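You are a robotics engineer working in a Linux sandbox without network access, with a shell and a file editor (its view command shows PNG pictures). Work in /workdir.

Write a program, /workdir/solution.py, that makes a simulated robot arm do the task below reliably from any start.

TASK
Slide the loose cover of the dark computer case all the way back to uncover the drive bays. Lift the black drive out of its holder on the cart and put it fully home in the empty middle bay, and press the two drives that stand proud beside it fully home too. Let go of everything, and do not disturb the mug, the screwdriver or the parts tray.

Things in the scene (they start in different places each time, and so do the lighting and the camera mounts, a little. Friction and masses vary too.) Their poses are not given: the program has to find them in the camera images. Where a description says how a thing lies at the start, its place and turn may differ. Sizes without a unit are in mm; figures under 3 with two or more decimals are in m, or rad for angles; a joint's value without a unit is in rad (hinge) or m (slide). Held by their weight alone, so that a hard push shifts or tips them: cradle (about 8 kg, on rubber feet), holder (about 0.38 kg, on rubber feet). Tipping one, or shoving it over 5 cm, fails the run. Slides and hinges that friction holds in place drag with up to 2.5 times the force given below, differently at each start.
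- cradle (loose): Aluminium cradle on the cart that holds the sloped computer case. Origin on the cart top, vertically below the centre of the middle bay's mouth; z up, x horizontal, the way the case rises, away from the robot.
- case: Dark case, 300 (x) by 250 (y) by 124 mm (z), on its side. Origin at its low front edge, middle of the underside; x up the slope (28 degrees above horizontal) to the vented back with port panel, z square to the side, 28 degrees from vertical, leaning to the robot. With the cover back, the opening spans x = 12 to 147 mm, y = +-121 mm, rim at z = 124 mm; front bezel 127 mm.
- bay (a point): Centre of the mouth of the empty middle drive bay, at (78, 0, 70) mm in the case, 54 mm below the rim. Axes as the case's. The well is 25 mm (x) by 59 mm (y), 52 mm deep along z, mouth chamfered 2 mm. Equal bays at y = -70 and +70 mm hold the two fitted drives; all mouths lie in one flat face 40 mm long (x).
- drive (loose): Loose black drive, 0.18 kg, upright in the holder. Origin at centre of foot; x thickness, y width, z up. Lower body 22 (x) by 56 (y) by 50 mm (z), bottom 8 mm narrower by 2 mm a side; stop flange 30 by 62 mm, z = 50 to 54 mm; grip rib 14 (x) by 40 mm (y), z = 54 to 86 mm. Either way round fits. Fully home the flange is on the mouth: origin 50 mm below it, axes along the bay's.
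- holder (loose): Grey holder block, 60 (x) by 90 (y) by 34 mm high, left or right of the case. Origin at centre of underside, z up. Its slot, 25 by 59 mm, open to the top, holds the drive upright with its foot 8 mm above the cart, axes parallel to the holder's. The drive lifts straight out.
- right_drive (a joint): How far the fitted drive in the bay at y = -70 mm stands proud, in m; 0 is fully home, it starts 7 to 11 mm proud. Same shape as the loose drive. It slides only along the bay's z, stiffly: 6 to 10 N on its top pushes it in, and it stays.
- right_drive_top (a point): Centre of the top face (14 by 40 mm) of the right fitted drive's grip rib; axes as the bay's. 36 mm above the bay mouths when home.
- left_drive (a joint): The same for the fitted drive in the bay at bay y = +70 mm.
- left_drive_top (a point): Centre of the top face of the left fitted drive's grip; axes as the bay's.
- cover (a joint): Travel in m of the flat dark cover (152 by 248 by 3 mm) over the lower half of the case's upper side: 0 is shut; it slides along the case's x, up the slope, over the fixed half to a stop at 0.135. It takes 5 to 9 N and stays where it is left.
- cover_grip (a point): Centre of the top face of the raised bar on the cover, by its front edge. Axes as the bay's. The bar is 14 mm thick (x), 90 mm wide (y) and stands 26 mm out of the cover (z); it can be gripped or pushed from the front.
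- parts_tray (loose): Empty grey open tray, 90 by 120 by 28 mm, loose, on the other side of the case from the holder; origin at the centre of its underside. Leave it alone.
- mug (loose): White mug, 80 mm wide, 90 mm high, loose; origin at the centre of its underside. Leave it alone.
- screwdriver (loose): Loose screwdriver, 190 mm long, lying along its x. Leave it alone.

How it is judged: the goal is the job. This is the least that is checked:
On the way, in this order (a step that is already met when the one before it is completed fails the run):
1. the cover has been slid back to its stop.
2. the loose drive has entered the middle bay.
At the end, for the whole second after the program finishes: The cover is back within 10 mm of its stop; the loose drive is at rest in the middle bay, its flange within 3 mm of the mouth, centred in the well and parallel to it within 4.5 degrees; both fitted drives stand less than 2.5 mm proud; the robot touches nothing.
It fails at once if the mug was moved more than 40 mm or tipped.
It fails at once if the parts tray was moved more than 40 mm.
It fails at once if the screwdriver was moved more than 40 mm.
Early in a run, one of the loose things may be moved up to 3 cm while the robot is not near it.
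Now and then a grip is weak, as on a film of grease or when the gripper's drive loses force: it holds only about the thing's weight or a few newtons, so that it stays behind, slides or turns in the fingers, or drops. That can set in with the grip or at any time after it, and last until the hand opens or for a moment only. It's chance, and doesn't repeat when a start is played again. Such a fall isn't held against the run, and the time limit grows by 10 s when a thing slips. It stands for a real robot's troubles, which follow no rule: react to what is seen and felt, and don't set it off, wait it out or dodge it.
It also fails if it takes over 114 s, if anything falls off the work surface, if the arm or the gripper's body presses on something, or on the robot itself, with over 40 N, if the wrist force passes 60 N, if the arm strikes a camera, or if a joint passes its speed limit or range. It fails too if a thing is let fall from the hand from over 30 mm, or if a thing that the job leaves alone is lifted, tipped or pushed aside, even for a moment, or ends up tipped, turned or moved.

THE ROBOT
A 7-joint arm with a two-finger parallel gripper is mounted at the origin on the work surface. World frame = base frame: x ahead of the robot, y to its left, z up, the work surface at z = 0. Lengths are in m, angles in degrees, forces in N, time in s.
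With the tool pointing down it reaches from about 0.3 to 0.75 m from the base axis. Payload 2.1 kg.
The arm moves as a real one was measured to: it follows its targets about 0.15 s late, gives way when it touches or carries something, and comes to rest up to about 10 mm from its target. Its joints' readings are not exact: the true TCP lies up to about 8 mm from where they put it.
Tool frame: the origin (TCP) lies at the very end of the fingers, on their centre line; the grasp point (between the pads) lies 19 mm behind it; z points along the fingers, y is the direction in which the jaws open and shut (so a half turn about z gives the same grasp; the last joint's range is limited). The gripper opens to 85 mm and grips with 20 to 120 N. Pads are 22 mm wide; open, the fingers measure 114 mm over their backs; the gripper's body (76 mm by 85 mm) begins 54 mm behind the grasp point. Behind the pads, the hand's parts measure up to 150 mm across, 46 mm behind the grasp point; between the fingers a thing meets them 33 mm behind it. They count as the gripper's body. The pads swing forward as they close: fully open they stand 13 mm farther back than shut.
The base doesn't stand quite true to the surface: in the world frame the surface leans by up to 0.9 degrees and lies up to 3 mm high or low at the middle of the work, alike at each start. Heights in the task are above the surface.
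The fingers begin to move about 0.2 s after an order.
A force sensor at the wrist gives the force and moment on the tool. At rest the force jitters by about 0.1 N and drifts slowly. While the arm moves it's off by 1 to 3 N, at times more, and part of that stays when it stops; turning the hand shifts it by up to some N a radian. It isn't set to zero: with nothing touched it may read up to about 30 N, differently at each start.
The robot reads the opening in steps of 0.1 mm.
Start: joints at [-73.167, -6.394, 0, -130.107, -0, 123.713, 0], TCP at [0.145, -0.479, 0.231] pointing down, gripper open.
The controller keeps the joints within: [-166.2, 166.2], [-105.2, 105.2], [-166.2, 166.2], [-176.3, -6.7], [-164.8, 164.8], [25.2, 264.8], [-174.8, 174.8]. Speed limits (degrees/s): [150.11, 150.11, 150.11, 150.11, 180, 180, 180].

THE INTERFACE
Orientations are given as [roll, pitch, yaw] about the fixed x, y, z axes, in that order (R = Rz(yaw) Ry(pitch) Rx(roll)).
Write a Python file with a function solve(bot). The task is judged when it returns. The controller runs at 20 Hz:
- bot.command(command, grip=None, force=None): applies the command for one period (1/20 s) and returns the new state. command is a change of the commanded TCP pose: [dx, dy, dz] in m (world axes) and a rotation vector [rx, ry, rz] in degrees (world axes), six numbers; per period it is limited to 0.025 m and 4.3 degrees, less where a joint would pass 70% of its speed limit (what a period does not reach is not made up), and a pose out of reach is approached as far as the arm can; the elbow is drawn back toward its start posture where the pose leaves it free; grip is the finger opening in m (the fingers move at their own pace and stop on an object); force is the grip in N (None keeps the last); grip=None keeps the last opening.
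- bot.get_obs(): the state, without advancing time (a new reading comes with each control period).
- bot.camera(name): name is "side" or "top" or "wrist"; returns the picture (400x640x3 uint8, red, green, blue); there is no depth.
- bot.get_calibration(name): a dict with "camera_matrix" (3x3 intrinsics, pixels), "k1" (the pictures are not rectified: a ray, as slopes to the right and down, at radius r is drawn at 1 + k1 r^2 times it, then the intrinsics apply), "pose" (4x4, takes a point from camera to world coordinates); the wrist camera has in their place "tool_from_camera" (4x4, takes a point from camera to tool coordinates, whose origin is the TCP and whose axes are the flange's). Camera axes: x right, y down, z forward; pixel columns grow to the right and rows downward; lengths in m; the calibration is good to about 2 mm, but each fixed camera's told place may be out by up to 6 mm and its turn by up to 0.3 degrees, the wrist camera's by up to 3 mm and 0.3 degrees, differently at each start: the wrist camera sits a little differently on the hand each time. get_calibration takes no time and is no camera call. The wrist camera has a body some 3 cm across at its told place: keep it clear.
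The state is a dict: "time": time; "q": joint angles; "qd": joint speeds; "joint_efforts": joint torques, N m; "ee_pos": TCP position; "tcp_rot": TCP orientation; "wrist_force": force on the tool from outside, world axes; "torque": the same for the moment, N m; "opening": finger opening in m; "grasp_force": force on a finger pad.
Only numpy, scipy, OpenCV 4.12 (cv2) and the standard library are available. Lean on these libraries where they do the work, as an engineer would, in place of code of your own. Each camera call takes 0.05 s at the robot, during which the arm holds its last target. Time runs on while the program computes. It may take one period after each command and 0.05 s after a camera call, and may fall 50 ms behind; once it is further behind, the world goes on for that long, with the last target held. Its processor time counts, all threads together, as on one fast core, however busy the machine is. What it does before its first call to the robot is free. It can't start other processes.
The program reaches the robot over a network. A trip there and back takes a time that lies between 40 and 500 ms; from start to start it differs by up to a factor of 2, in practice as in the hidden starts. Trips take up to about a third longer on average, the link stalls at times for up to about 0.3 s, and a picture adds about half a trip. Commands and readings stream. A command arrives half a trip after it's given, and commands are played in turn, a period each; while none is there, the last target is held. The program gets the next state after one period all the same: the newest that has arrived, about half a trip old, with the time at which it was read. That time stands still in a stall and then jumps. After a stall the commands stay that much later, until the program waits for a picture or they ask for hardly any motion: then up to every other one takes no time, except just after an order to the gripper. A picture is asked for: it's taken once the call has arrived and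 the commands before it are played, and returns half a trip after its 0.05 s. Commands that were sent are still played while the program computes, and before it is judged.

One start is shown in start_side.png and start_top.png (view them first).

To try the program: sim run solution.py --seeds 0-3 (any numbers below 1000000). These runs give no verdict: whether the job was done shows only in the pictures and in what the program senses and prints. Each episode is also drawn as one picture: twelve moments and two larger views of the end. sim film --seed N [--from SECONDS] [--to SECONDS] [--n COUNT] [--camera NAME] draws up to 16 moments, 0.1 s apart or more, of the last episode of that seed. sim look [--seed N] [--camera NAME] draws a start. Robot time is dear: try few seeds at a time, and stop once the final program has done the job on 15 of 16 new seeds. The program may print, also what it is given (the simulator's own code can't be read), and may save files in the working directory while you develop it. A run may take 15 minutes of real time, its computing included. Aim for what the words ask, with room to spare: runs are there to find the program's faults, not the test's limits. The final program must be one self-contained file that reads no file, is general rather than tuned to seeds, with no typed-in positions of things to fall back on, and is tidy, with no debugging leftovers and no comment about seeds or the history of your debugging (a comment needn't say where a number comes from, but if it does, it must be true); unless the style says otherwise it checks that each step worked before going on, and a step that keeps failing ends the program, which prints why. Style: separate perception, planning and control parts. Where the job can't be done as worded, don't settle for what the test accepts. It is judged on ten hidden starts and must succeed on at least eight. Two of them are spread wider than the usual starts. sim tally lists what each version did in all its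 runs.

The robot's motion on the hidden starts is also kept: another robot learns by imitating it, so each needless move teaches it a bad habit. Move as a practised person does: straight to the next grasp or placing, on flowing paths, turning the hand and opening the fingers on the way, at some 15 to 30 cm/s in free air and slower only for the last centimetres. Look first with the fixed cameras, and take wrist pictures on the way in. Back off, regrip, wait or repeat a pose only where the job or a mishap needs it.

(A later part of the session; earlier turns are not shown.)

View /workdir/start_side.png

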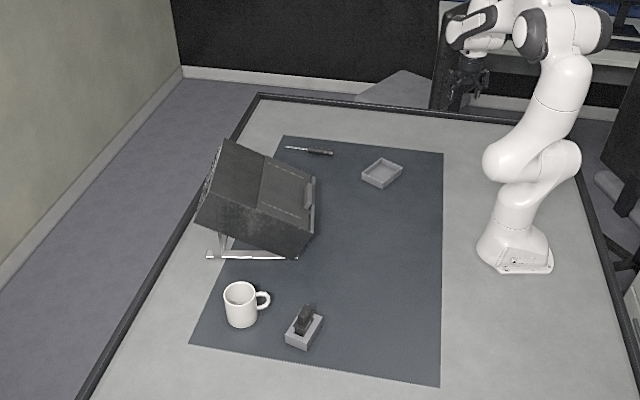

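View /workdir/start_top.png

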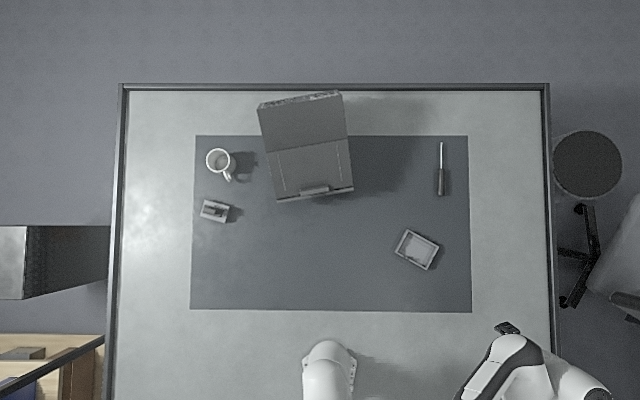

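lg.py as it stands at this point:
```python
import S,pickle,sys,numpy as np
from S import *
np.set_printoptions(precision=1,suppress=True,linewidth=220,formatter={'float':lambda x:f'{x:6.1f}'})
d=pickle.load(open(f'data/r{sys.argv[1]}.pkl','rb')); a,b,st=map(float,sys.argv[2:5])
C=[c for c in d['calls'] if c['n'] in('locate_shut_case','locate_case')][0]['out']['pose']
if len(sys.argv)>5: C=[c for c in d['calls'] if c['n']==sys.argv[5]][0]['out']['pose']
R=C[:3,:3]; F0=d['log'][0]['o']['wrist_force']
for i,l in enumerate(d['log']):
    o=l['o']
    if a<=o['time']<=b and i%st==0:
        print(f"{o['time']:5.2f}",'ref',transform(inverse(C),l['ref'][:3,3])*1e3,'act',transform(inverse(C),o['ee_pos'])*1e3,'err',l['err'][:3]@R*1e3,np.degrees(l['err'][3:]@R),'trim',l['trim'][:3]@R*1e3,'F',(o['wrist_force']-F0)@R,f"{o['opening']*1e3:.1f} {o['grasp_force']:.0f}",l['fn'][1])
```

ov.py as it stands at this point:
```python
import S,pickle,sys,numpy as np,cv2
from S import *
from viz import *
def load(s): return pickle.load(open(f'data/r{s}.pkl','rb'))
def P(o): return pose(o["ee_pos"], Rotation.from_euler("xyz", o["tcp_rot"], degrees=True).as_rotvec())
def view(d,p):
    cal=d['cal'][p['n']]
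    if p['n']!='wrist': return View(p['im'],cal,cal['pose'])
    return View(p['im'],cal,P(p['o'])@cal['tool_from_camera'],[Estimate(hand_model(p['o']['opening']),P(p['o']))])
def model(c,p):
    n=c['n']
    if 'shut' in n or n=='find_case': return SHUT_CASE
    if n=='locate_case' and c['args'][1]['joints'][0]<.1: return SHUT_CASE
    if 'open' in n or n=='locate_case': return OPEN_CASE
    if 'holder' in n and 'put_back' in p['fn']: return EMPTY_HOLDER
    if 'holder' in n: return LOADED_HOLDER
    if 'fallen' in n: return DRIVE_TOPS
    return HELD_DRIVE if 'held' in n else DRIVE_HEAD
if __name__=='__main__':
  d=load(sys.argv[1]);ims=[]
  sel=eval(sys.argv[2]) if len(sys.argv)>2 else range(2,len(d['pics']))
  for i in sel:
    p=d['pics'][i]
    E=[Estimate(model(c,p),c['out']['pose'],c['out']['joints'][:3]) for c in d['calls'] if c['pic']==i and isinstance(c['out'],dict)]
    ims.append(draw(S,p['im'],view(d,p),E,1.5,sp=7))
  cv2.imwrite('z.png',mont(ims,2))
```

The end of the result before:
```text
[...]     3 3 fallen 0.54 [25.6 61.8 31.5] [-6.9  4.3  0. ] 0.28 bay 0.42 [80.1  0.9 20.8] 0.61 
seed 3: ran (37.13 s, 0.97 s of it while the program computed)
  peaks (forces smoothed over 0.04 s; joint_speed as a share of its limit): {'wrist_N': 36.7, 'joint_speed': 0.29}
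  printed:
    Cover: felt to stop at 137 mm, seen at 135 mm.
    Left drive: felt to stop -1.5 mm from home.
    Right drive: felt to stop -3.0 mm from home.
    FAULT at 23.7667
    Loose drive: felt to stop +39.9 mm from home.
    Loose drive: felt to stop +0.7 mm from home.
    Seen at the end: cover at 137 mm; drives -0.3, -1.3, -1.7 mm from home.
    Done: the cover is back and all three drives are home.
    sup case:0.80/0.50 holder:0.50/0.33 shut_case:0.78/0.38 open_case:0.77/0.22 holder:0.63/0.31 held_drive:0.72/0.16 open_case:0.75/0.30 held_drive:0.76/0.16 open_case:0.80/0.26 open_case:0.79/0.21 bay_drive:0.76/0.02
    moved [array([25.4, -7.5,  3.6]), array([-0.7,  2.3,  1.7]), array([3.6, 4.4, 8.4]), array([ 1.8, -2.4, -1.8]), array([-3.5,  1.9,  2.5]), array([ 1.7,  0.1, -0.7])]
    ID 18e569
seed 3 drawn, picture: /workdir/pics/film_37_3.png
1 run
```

```bash
cd /workdir; cp data/r3.pkl data/r903.pkl; python3 lg.py 3 24.5 33 2 locate_open_case | cut -c1-200; python3 ov.py 3 "[5,6]"
```

View /workdir/z.png

```text
24.57 ref [  75.0    0.0  176.3] act [  74.1   -0.1  172.7] err [   1.6    0.1    3.8] [  -0.1   -0.6   -0.0] trim [   1.9   -0.2    0.8] F [  -1.0    0.2   -0.8] 40.0 11 settle
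25.26 ref [  75.0   -0.0  176.2] act [  74.8   -0.0  173.3] err [   0.6    0.2    3.4] [  -0.2   -0.5    0.0] trim [   1.9   -0.2    0.8] F [  -1.2    0.0   -1.1] 40.0 11 follow
25.33 ref [  75.1   -0.1  175.4] act [  74.8   -0.0  173.3] err [   0.3    0.1    3.0] [  -0.2   -0.5    0.0] trim [   2.0   -0.2    1.1] F [  -1.2    0.1   -1.1] 40.0 11 follow
25.43 ref [  75.2   -0.3  172.6] act [  74.8   -0.1  173.3] err [   0.3    0.0    2.9] [  -0.2   -0.5    0.0] trim [   2.0   -0.2    1.3] F [  -1.2    0.2   -1.0] 40.0 11 follow
25.57 ref [  75.4   -0.7  167.4] act [  74.8   -0.0  173.3] err [   0.3   -0.0    2.1] [  -0.2   -0.4    0.0] trim [   2.0   -0.2    1.5] F [  -1.3    0.2   -1.1] 40.0 11 follow
25.65 ref [  75.6   -1.3  160.8] act [  74.9   -0.2  173.3] err [   0.3   -0.1   -0.0] [  -0.2   -0.4    0.1] trim [   2.0   -0.2    1.6] F [  -1.2    0.1   -1.1] 40.0 11 follow
25.73 ref [  75.8   -1.8  154.0] act [  74.9   -0.4  173.3] err [   0.3   -0.0   -0.0] [  -0.2   -0.4    0.1] trim [   2.1   -0.2    1.6] F [  -1.3    0.2   -1.0] 40.0 11 follow
25.87 ref [  76.1   -2.4  147.1] act [  74.6   -1.5  172.7] err [   0.3    0.6    0.0] [  -0.0   -0.4    0.0] trim [   2.1   -0.2    1.6] F [  -1.2   -0.0   -0.6] 40.0 11 push
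25.97 ref [  76.3   -2.9  140.5] act [  74.1   -2.9  169.7] err [   0.9    1.8   -0.2] [   0.1   -0.4   -0.0] trim [   2.1   -0.2    1.6] F [  -1.2   -0.0   -1.1] 40.0 11 push
26.02 ref [  76.4   -3.2  134.2] act [  73.9   -3.6  166.6] err [   1.2    2.4   -0.2] [   0.2   -0.4   -0.1] trim [   2.1   -0.2    1.6] F [  -1.3    0.3   -1.0] 40.0 11 push
26.11 ref [  76.4   -3.3  128.3] act [  73.6   -3.8  161.0] err [   1.7    2.8   -0.3] [   0.3   -0.4   -0.0] trim [   2.1   -0.2    1.6] F [  -1.5    0.7   -0.8] 40.0 11 push
26.24 ref [  76.3   -3.4  122.8] act [  73.4   -3.3  150.7] err [   2.3    1.9    0.1] [   0.2   -0.4   -0.0] trim [   2.1   -0.2    1.6] F [  -1.2    0.6   -0.7] 40.0 11 push
26.33 ref [  76.3   -3.3  117.3] act [  73.7   -3.5  144.0] err [   2.5    0.9    0.2] [   0.1   -0.4   -0.0] trim [   2.1   -0.2    1.6] F [  -0.6   -0.1   -1.5] 40.0 11 push
26.47 ref [  76.2   -3.3  111.8] act [  74.1   -4.2  135.3] err [   2.4    0.9   -0.2] [   0.1   -0.4    0.0] trim [   2.1   -0.2    1.6] F [  -1.0    0.2   -1.3] 40.0 11 push
26.57 ref [  76.2   -3.3  106.3] act [  74.4   -4.5  129.7] err [   2.1    1.1    0.1] [   0.1   -0.4    0.0] trim [   2.1   -0.2    1.6] F [  -1.3   -0.1   -0.4] 40.0 11 push
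26.67 ref [  76.1   -3.3  100.8] act [  74.3   -4.5  124.3] err [   2.0    1.2   -0.2] [   0.1   -0.4    0.0] trim [   2.1   -0.2    1.6] F [  -1.0    0.1   -0.9] 40.0 11 push
26.74 ref [  76.0   -3.3   95.3] act [  74.2   -4.4  120.4] err [   2.0    1.2    0.2] [   0.1   -0.4    0.0] trim [   2.1   -0.2    1.6] F [  -1.2   -0.0   -1.0] 40.0 11 push
26.87 ref [  76.0   -3.3   89.9] act [  75.5   -1.9  116.0] err [   1.5   -0.1    0.0] [   0.0   -0.3    0.0] trim [   2.1   -0.2    1.6] F [  -2.3    0.5   11.9] 40.0 11 push
26.94 ref [  75.9   -3.3   84.9] act [  76.1   -1.9  115.8] err [   0.2   -1.4   -0.1] [   0.1   -0.2    0.1] trim [   2.1   -0.2    1.6] F [  -2.9    2.1   12.0] 40.0 11 push
27.06 ref [  75.9   -3.3   80.8] act [  76.1   -1.6  115.4] err [   0.3   -1.6    0.1] [   0.2   -0.2    0.1] trim [   2.1   -0.2    1.6] F [  -2.9    2.4   18.0] 40.0 13 push
27.17 ref [  75.9   -3.3   79.3] act [  76.7   -1.1  114.8] err [  -0.1   -2.0   -0.5] [   0.4   -0.1    0.2] trim [   2.1   -0.2    1.6] F [  -3.3    3.0   22.9] 40.0 17 unload
27.24 ref [  75.9   -3.3   80.8] act [  77.1   -0.8  114.4] err [  -0.6   -2.4   -5.6] [   0.4   -0.1    0.2] trim [   2.1   -0.2    1.6] F [  -3.3    3.2   25.2] 40.0 19 unload
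27.32 ref [  75.9   -3.3   86.0] act [  77.7   -0.4  113.9] err [  -1.4   -2.8  -10.5] [   0.5   -0.0    0.2] trim [   2.1   -0.2    1.6] F [  -4.0    4.2   31.5] 40.2 23 unload
27.47 ref [  76.0   -3.3   95.6] act [  78.4   -0.0  113.3] err [  -1.9   -3.1  -15.7] [   0.6   -0.0    0.3] trim [   2.1   -0.2    1.6] F [  -3.7    4.8   35.4] 40.2 26 unload
27.56 ref [  76.2   -3.3  107.8] act [  78.5    0.1  113.2] err [  -2.4   -3.5  -20.6] [   0.6    0.1    0.3] trim [   2.1   -0.2    1.6] F [  -3.6    4.1   36.4] 40.2 27 follow
27.62 ref [  76.3   -3.3  119.9] act [  78.5    0.1  113.2] err [  -2.5   -3.4  -17.6] [   0.6    0.1    0.3] trim [   2.1   -0.2    1.6] F [  -3.5    3.9   36.3] 40.2 27 follow
27.73 ref [  76.4   -3.4  130.6] act [  78.1    0.0  113.3] err [  -2.1   -3.4   -5.5] [   0.7    0.1    0.3] trim [   2.1   -0.2    1.6] F [  -2.2    3.6   31.5] 40.2 26 follow
27.85 ref [  76.5   -3.4  139.6] act [  77.1   -0.2  113.9] err [  -1.4   -3.3    0.5] [   0.7    0.0    0.2] trim [   2.1   -0.2    1.6] F [  -0.7    3.5   19.4] 40.2 22 follow
27.97 ref [  76.6   -3.4  147.7] act [  76.3   -0.7  114.8] err [  -0.4   -2.9    0.4] [   0.5   -0.0   -0.0] trim [   2.1   -0.2    1.6] F [   0.6    2.7    4.7] 40.2 18 follow
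28.05 ref [  76.7   -3.4  155.5] act [  75.7   -1.2  115.9] err [   0.3   -2.4    0.2] [   0.3   -0.1   -0.1] trim [   2.1   -0.3    1.6] F [  -0.4    1.6   -1.6] 40.0 13 follow
28.17 ref [  76.8   -3.4  163.0] act [  75.6   -1.9  120.0] err [   0.7   -1.7    0.4] [   0.1   -0.1   -0.1] trim [   2.1   -0.4    1.6] F [  -1.2    1.2   -3.0] 40.0 8 settle
28.27 ref [  76.8   -3.4  168.9] act [  76.5   -2.2  128.2] err [   0.4   -1.4    0.3] [   0.0   -0.0   -0.0] trim [   2.1   -0.5    1.6] F [  -1.7    0.0   -1.7] 40.0 9 settle
28.37 ref [  76.9   -3.4  172.2] act [  77.8   -3.3  139.0] err [  -0.7   -0.7   -0.0] [   0.2    0.0   -0.1] trim [   2.1   -0.5    1.6] F [  -1.1    0.2   -0.5] 40.0 9 settle
28.45 ref [  76.9   -3.4  173.1] act [  78.2   -3.8  147.7] err [  -1.5    0.3   -0.0] [   0.3    0.1   -0.1] trim [   2.0   -0.5    1.6] F [  -0.7    0.5   -1.3] 40.0 9 settle
28.56 ref [  76.9   -3.4  173.1] act [  77.7   -4.0  157.1] err [  -1.4    0.6   -0.1] [   0.4    0.1   -0.1] trim [   1.9   -0.5    1.6] F [  -1.2    0.3   -1.3] 40.0 9 settle
28.67 ref [  76.9   -3.4  173.1] act [  77.5   -4.4  164.6] err [  -0.8    0.8    0.0] [   0.4    0.1   -0.1] trim [   1.9   -0.4    1.6] F [  -1.5   -0.1   -1.2] 40.0 9 settle
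28.73 ref [  76.9   -3.4  173.1] act [  77.7   -4.8  168.0] err [  -0.8    1.2   -0.2] [   0.4    0.1   -0.1] trim [   1.9   -0.4    1.6] F [  -1.1    0.0   -0.9] 40.0 9 settle
28.85 ref [  76.9   -3.4  173.1] act [  77.9   -5.3  171.5] err [  -1.0    1.8    0.0] [   0.4    0.1   -0.1] trim [   1.9   -0.4    1.6] F [  -1.2    0.1   -0.8] 40.0 9 settle
29.48 ref [  76.9   -3.4  173.1] act [  76.2   -5.1  171.5] err [  -0.8    1.9    0.0] [   0.4    0.1   -0.1] trim [   1.9   -0.4    1.6] F [  -1.1    0.2   -1.1] 40.0 9 follow
29.59 ref [  76.9   -3.3  172.3] act [  76.2   -5.1  171.5] err [   0.7    1.8    1.6] [   0.3   -0.0   -0.0] trim [   2.0   -0.3    1.7] F [  -1.0    0.2   -1.1] 40.0 9 follow
29.66 ref [  77.0   -3.2  169.5] act [  76.2   -5.1  171.5] err [   0.7    1.7    1.6] [   0.3   -0.0   -0.0] trim [   2.0   -0.2    1.8] F [  -1.1    0.2   -1.1] 40.0 9 follow
29.80 ref [  77.2   -2.9  164.4] act [  76.2   -5.1  171.5] err [   0.7    1.8    0.8] [   0.4   -0.0   -0.0] trim [   2.1   -0.0    1.9] F [  -1.1    0.1   -1.1] 40.0 9 follow
29.88 ref [  77.4   -2.6  157.9] act [  76.2   -5.1  171.5] err [   0.8    1.8    0.2] [   0.4   -0.0   -0.0] trim [   2.1    0.1    1.9] F [  -0.9    0.1   -1.1] 40.0 9 follow
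30.00 ref [  77.6   -2.3  151.1] act [  76.1   -4.8  171.5] err [   0.8    1.7    0.2] [   0.3   -0.1   -0.0] trim [   2.2    0.3    1.9] F [  -1.0    0.0   -0.9] 40.0 9 follow
30.09 ref [  77.8   -2.0  144.4] act [  75.7   -4.4  170.9] err [   1.0    1.3    0.1] [   0.2   -0.1   -0.0] trim [   2.2    0.3    2.0] F [  -1.0    0.1   -0.7] 40.0 9 push
30.20 ref [  77.9   -1.8  137.9] act [  75.4   -4.0  167.8] err [   1.5    1.0    0.1] [   0.1   -0.2   -0.0] trim [   2.2    0.3    2.0] F [  -1.3   -0.2   -0.4] 40.0 9 push
30.29 ref [  77.9   -1.6  131.9] act [  75.4   -3.5  162.6] err [   1.7    0.8   -0.0] [   0.0   -0.2   -0.0] trim [   2.2    0.3    2.0] F [  -1.7   -0.2   -0.6] 40.0 9 push
30.37 ref [  77.8   -1.5  126.3] act [  75.3   -3.2  157.1] err [   2.0    0.6    0.3] [  -0.1   -0.3   -0.0] trim [   2.2    0.3    2.0] F [  -1.1   -0.2   -0.4] 40.0 9 push
30.50 ref [  77.7   -1.4  120.8] act [  75.3   -2.7  146.8] err [   2.3    0.6    0.3] [  -0.1   -0.3   -0.0] trim [   2.2    0.3    2.0] F [  -1.7    0.1   -1.6] 40.0 9 push
30.58 ref [  77.5   -1.4  115.3] act [  75.4   -2.5  140.8] err [   2.4    0.6    0.3] [  -0.1   -0.4   -0.0] trim [   2.2    0.3    2.0] F [  -0.9   -0.4   -1.1] 40.0 9 push
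30.69 ref [  77.4   -1.3  109.8] act [  75.7   -2.5  133.9] err [   2.4    0.6    0.3] [  -0.0   -0.4   -0.0] trim [   2.2    0.3    2.0] F [  -0.7    0.1   -0.9] 40.0 9 push
30.77 ref [  77.2   -1.3  104.3] act [  75.8   -2.4  129.7] err [   2.1    0.9    0.1] [   0.0   -0.4    0.0] trim [   2.2    0.3    2.0] F [  -0.9   -0.3   -0.7] 40.0 9 push
30.89 ref [  77.1   -1.2   98.8] act [  75.8   -2.2  123.3] err [   2.0    0.8    0.1] [   0.0   -0.4    0.1] trim [   2.2    0.3    2.0] F [  -0.7   -0.1   -1.1] 40.0 9 push
30.98 ref [  76.9   -1.2   93.3] act [  75.7   -2.0  119.1] err [   1.9    0.7   -0.2] [  -0.0   -0.4    0.1] trim [   2.2    0.3    2.0] F [  -0.9    0.1   -0.4] 40.0 9 push
31.10 ref [  76.8   -1.1   88.0] act [  78.3   -1.7  115.0] err [   1.9    0.5   -0.1] [  -0.1   -0.4    0.2] trim [   2.2    0.3    2.0] F [   0.0   -0.2    6.2] 40.0 5 push
31.18 ref [  76.6   -1.1   83.5] act [  80.2   -1.8  114.1] err [  -1.7    0.4    0.2] [  -0.1    0.0    0.2] trim [   2.2    0.3    2.0] F [   0.6    0.1    7.2] 40.0 4 push
31.30 ref [  76.5   -1.0   79.8] act [  82.5   -1.7  111.4] err [  -4.1    0.4    0.1] [  -0.1    0.3    0.2] trim [   2.2    0.3    2.0] F [   1.9   -0.0    8.5] 40.0 4 push
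31.40 ref [  76.4   -1.0   76.5] act [  82.7   -2.3  107.3] err [  -5.6    0.4    0.2] [  -0.2    0.5    0.2] trim [   2.2    0.3    2.0] F [   0.4    1.1    0.9] 40.0 2 push
31.50 ref [  76.4   -1.0   73.4] act [  77.3   -1.5   97.4] err [  -3.0    0.7   -0.1] [  -0.1    0.2    0.1] trim [   2.2    0.3    2.0] F [  -0.8    1.0   -0.0] 40.0 0 push
31.60 ref [  76.3   -0.9   70.7] act [  73.9   -1.2   87.1] err [   1.9    0.1   -0.2] [  -0.2   -0.3    0.1] trim [   2.2    0.3    2.0] F [  -0.6    0.2   -1.2] 40.0 1 push
31.65 ref [  76.2   -0.9   68.2] act [  74.1   -1.2   83.4] err [   2.8    0.1   -0.1] [  -0.2   -0.3    0.1] trim [   2.2    0.3    2.0] F [  -0.8    0.3   -0.9] 40.0 1 push
31.79 ref [  76.2   -0.9   65.7] act [  74.7   -1.1   77.6] err [   2.1    0.1    0.1] [  -0.2   -0.3    0.1] trim [   2.2    0.3    2.0] F [  -1.2    0.1   -1.1] 40.0 1 push
31.90 ref [  76.1   -0.9   63.2] act [  75.2   -0.9   76.6] err [   1.5   -0.1   -0.1] [  -0.2   -0.3    0.1] trim [   2.2    0.3    2.0] F [  -2.2    0.4    4.5] 40.0 5 push
31.98 ref [  76.0   -0.8   60.7] act [  75.3   -0.9   76.6] err [   1.2   -0.1   -0.1] [  -0.2   -0.3    0.1] trim [   2.2    0.3    2.0] F [  -3.3    0.3   12.5] 39.6 20 push
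32.08 ref [  75.9   -0.8   58.3] act [  75.8   -0.8   76.8] err [   0.7   -0.2   -0.1] [  -0.1   -0.3    0.2] trim [   2.2    0.3    2.0] F [  -2.9    0.4    9.2] 38.8 70 push
32.18 ref [  75.9   -0.8   55.8] act [  75.7   -0.8   76.8] err [   0.7   -0.2   -1.8] [  -0.1   -0.3    0.2] trim [   2.2    0.3    2.0] F [  -2.7    0.5   11.3] 38.8 70 push
32.28 ref [  75.8   -0.8   53.5] act [  75.6   -0.8   76.7] err [   0.7   -0.2   -4.7] [  -0.1   -0.3    0.2] trim [   2.2    0.3    2.0] F [  -2.5    0.5   13.5] 38.8 70 push
32.40 ref [  75.8   -0.7   51.4] act [  75.6   -0.8   76.6] err [   0.7   -0.1   -7.2] [  -0.1   -0.3    0.2] trim [   2.2    0.3    2.0] F [  -3.0    0.4   16.8] 38.8 70 push
32.50 ref [  75.8   -0.8   51.9] act [  75.5   -0.8   76.5] err [   0.7   -0.1   -9.6] [  -0.1   -0.3    0.2] trim [   2.2    0.3    2.0] F [  -3.4    0.4   19.5] 38.8 71 unload
32.60 ref [  75.8   -0.8   54.6] act [  75.5   -0.8   76.5] err [   0.7   -0.1  -12.0] [  -0.0   -0.3    0.2] trim [   2.2    0.3    2.0] F [  -3.7    0.3   22.2] 38.8 71 unload
32.70 ref [  76.0   -0.8   60.7] act [  75.5   -0.8   76.4] err [   0.6   -0.0  -14.4] [  -0.0   -0.3    0.2] trim [   2.2    0.3    2.0] F [  -3.9    0.3   24.7] 38.8 71 hold
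32.77 ref [  76.2   -0.9   67.7] act [  75.4   -0.8   76.4] err [   0.5   -0.0  -16.9] [  -0.0   -0.3    0.2] trim [   2.2    0.3    2.0] F [  -4.0    0.4   26.0] 38.8 72 hold
32.88 ref [  76.3   -1.0   72.2] act [  75.4   -0.8   76.3] err [   0.6   -0.0  -15.7] [  -0.0   -0.3    0.2] trim [   2.2    0.3    2.0] F [   0.2    1.0    5.0] 40.2 4 hold
32.99 ref [  76.4   -1.0   73.6] act [  68.9   -2.1   69.6] err [   2.8    0.4   -6.2] [   0.0   -0.6    0.2] trim [   2.2    0.3    2.0] F [   0.7    1.0    3.9] 55.1 3 follow
```

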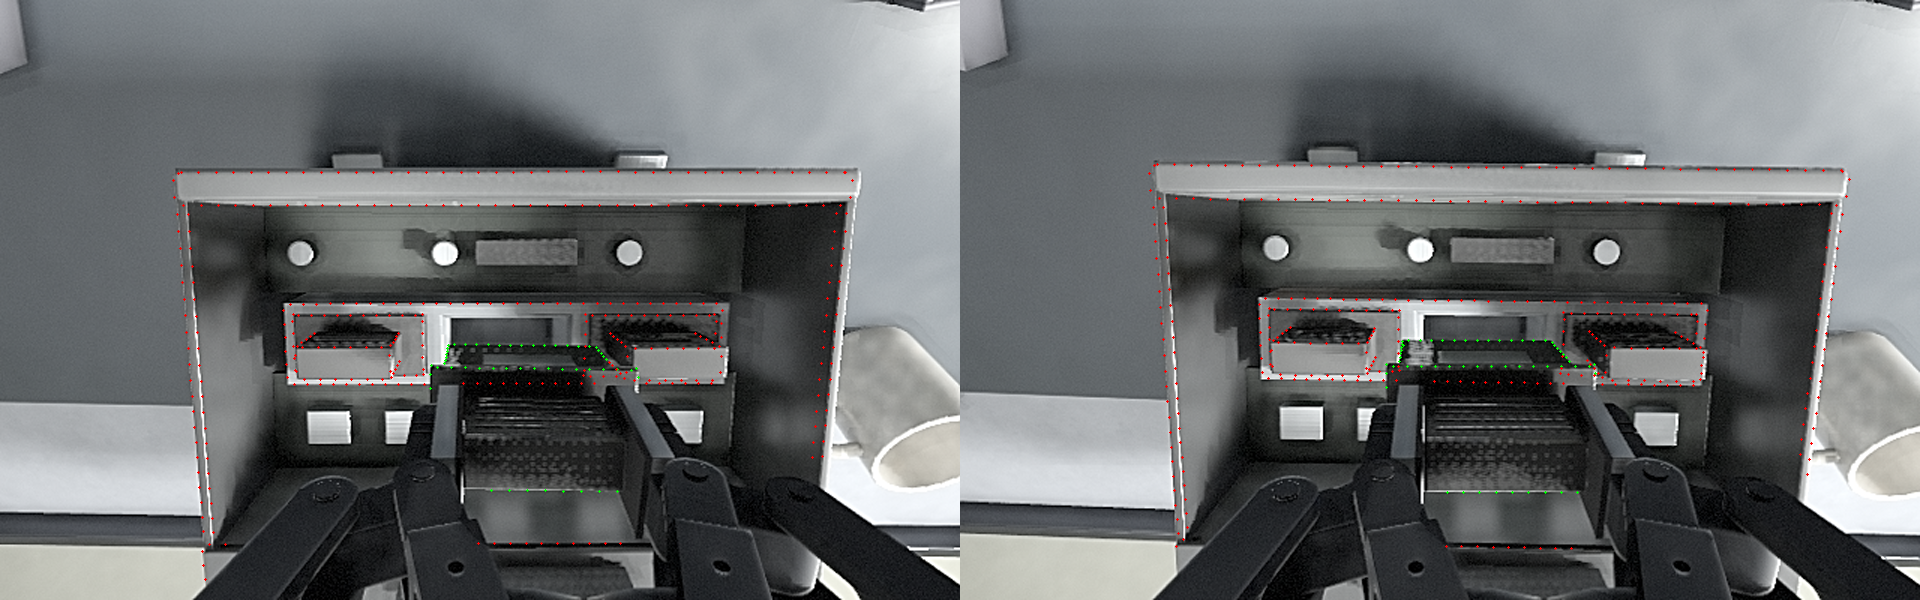

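```bash
cd /workdir; cp data/keep_r3.pkl data/r3.pkl; cat > t17.py <<'E'
from ov import *
np.set_printoptions(precision=1,suppress=True,linewidth=220,formatter={'float':lambda x:f'{x:5.1f}'})
for s in sys.argv[1:]:
    d=load(s);L=d['log']
    for h in [c for c in d['calls'] if 'held' in c['n']]:
        p=d['pics'][h['pic']]
        if 'put_back' in p['fn']: continue
        cs=[c for c in d['calls'] if c['pic']==h['pic'] and 'case' in c['n']]
        if not cs: continue
        v=view(d,p);hand=P(p['o']);e=locate_held_drive(v,hand,hand@inverse(GRASP));v.obstacles.append(e)
        C=locate_open_case(v,Estimate(OPEN_CASE,cs[0]['out']['pose'],cs[0]['out']['joints'][:3])).pose
        g=inverse(e.pose)@hand;rows=[];F0=p['o']['wrist_force']
        for l in L[p['k']:]:
            if l['fn'][1] in('unload',): break
            f=lambda T:transform(inverse(C),(T@inverse(g)@shift(z=8))[:3,3])*1e3-(78,0,70)
            rows.append(np.r_[f(P(l['o'])),(l['o']['wrist_force']-F0)@C[:3,:3],l['err'][:3]@C[:3,:3]*1e3])
        R=np.array(rows);at=lambda z:R[np.abs(R[:,2]-z).argmin()]
        m=(R[:,2]<8)&(R[:,2]>-14)
        print(s,'xy@+12',at(12)[:2],'@+4',at(4)[:2],'@-12',at(-12)[:2],'@-28',at(-28)[:2],'F@-28',at(-28)[3:5],'err@4',at(4)[6:8],'maxFz',R[m,5].max().round(),'zmin',R[:,2].min().round(1),'inhand',(GRASP@inverse(g))[:3,3]*1e3)
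E
python3 t17.py $(seq 0 11) 902 903
```

```text
0 xy@+12 [ -1.2  -0.6] @+4 [ -1.5  -0.5] @-12 [ -1.4  -0.5] @-28 [ -1.4  -0.5] F@-28 [  0.3   0.2] err@4 [  1.1   0.5] maxFz 0.0 zmin -48.0 inhand [ -0.1  -0.2  -2.0]
1 xy@+12 [ -0.9  -1.0] @+4 [ -1.5  -0.9] @-12 [ -1.1  -0.2] @-28 [ -1.1   0.1] F@-28 [  0.4   0.6] err@4 [  1.0   0.8] maxFz 1.0 zmin -43.0 inhand [  0.5  -0.5   0.9]
2 xy@+12 [ -2.1  -1.6] @+4 [ -2.4  -1.8] @-12 [ -1.4  -1.0] @-28 [ -1.5  -0.8] F@-28 [  0.3   0.3] err@4 [  2.1   1.7] maxFz 15.0 zmin -44.6 inhand [  0.4   0.9   0.2]
3 xy@+12 [ -2.4  -1.6] @+4 [ -2.3  -1.4] @-12 [ -1.7  -0.2] @-28 [ -1.7   0.2] F@-28 [  0.1   1.1] err@4 [  2.0   1.1] maxFz 8.0 zmin -43.5 inhand [  0.2   0.9   1.2]
4 xy@+12 [ -0.8  -0.7] @+4 [ -1.6  -0.7] @-12 [ -1.1  -0.4] @-28 [ -1.3  -0.2] F@-28 [ -0.0   0.5] err@4 [  1.1   0.7] maxFz 1.0 zmin -44.5 inhand [  1.9   0.9  -0.8]
5 xy@+12 [ -3.1   2.4] @+4 [ -2.6   1.4] @-12 [ -0.6   0.6] @-28 [ -1.7   1.1] F@-28 [ -0.2   0.7] err@4 [  2.4  -1.5] maxFz 1.0 zmin -44.2 inhand [-10.9   0.8  -2.7]
6 xy@+12 [ -1.1   0.1] @+4 [ -1.1   0.1] @-12 [ -0.0   0.2] @-28 [ -1.1   0.2] F@-28 [ -0.3   0.3] err@4 [  0.7  -0.2] maxFz 23.0 zmin -46.1 inhand [ -0.4   1.3   0.6]
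7 xy@+12 [ -0.3  -0.2] @+4 [ -0.9  -0.1] @-12 [ -0.7  -0.1] @-28 [ -0.7   0.3] F@-28 [  0.3   0.2] err@4 [  0.7  -0.0] maxFz 0.0 zmin -45.2 inhand [  1.1  -1.5   1.6]
8 xy@+12 [ -1.3  -0.6] @+4 [ -1.7  -0.5] @-12 [ -1.8  -0.6] @-28 [ -1.8  -0.5] F@-28 [ -0.1   0.1] err@4 [  1.1   0.3] maxFz 0.0 zmin -41.8 inhand [  0.9   0.5   1.0]
9 xy@+12 [ -0.8  -1.3] @+4 [ -1.2  -1.0] @-12 [ -1.4  -1.0] @-28 [ -1.4  -1.0] F@-28 [ -0.4   1.3] err@4 [  1.5  -0.5] maxFz 23.0 zmin -2.8 inhand [  0.3   0.8  -0.5]
9 xy@+12 [ -2.4   0.5] @+4 [ -2.0   0.5] @-12 [ -1.9   0.4] @-28 [ -1.9   0.4] F@-28 [ -0.5   0.7] err@4 [  1.8  -0.4] maxFz 21.0 zmin -1.3 inhand [ -0.1   0.8   1.2]
9 xy@+12 [ -1.7   0.5] @+4 [ -2.4   0.1] @-12 [ -1.1  -0.3] @-28 [ -1.0  -0.1] F@-28 [  0.7   0.1] err@4 [  1.7  -0.1] maxFz 6.0 zmin -43.4 inhand [ -0.1   0.8   0.6]
10 xy@+12 [ -0.5  -0.1] @+4 [ -0.9   0.0] @-12 [ -0.9   0.1] @-28 [ -0.8   0.6] F@-28 [  0.1   0.0] err@4 [  0.6  -0.0] maxFz 1.0 zmin -42.9 inhand [  2.1  -1.0   0.4]
11 xy@+12 [ -0.4  -0.0] @+4 [ -1.1  -0.0] @-12 [ -1.1   0.0] @-28 [ -1.1   0.1] F@-28 [  0.3   0.3] err@4 [  0.7   0.0] maxFz 0.0 zmin -43.9 inhand [ -0.5   1.8  -0.2]
902 xy@+12 [ -1.9  -1.7] @+4 [ -2.1  -1.9] @-12 [  0.1   0.2] @-28 [  0.1   0.2] F@-28 [ -1.7   1.0] err@4 [  1.8   1.7] maxFz 18.0 zmin 0.2 inhand [  0.1   1.0   1.7]
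903 xy@+12 [ -1.9  -1.8] @+4 [ -1.7  -2.1] @-12 [  0.7   0.6] @-28 [  0.7   0.6] F@-28 [ -2.1   3.1] err@4 [  2.1   1.2] maxFz 22.0 zmin -4.8 inhand [  0.5   1.4  -0.2]
903 xy@+12 [ -2.4  -0.9] @+4 [ -2.2  -0.7] @-12 [  5.8  -1.0] @-28 [ -2.0   0.0] F@-28 [ -0.0   0.2] err@4 [  2.0   0.8] maxFz 10.0 zmin -41.5 inhand [ -2.0  -0.8   1.7]
```

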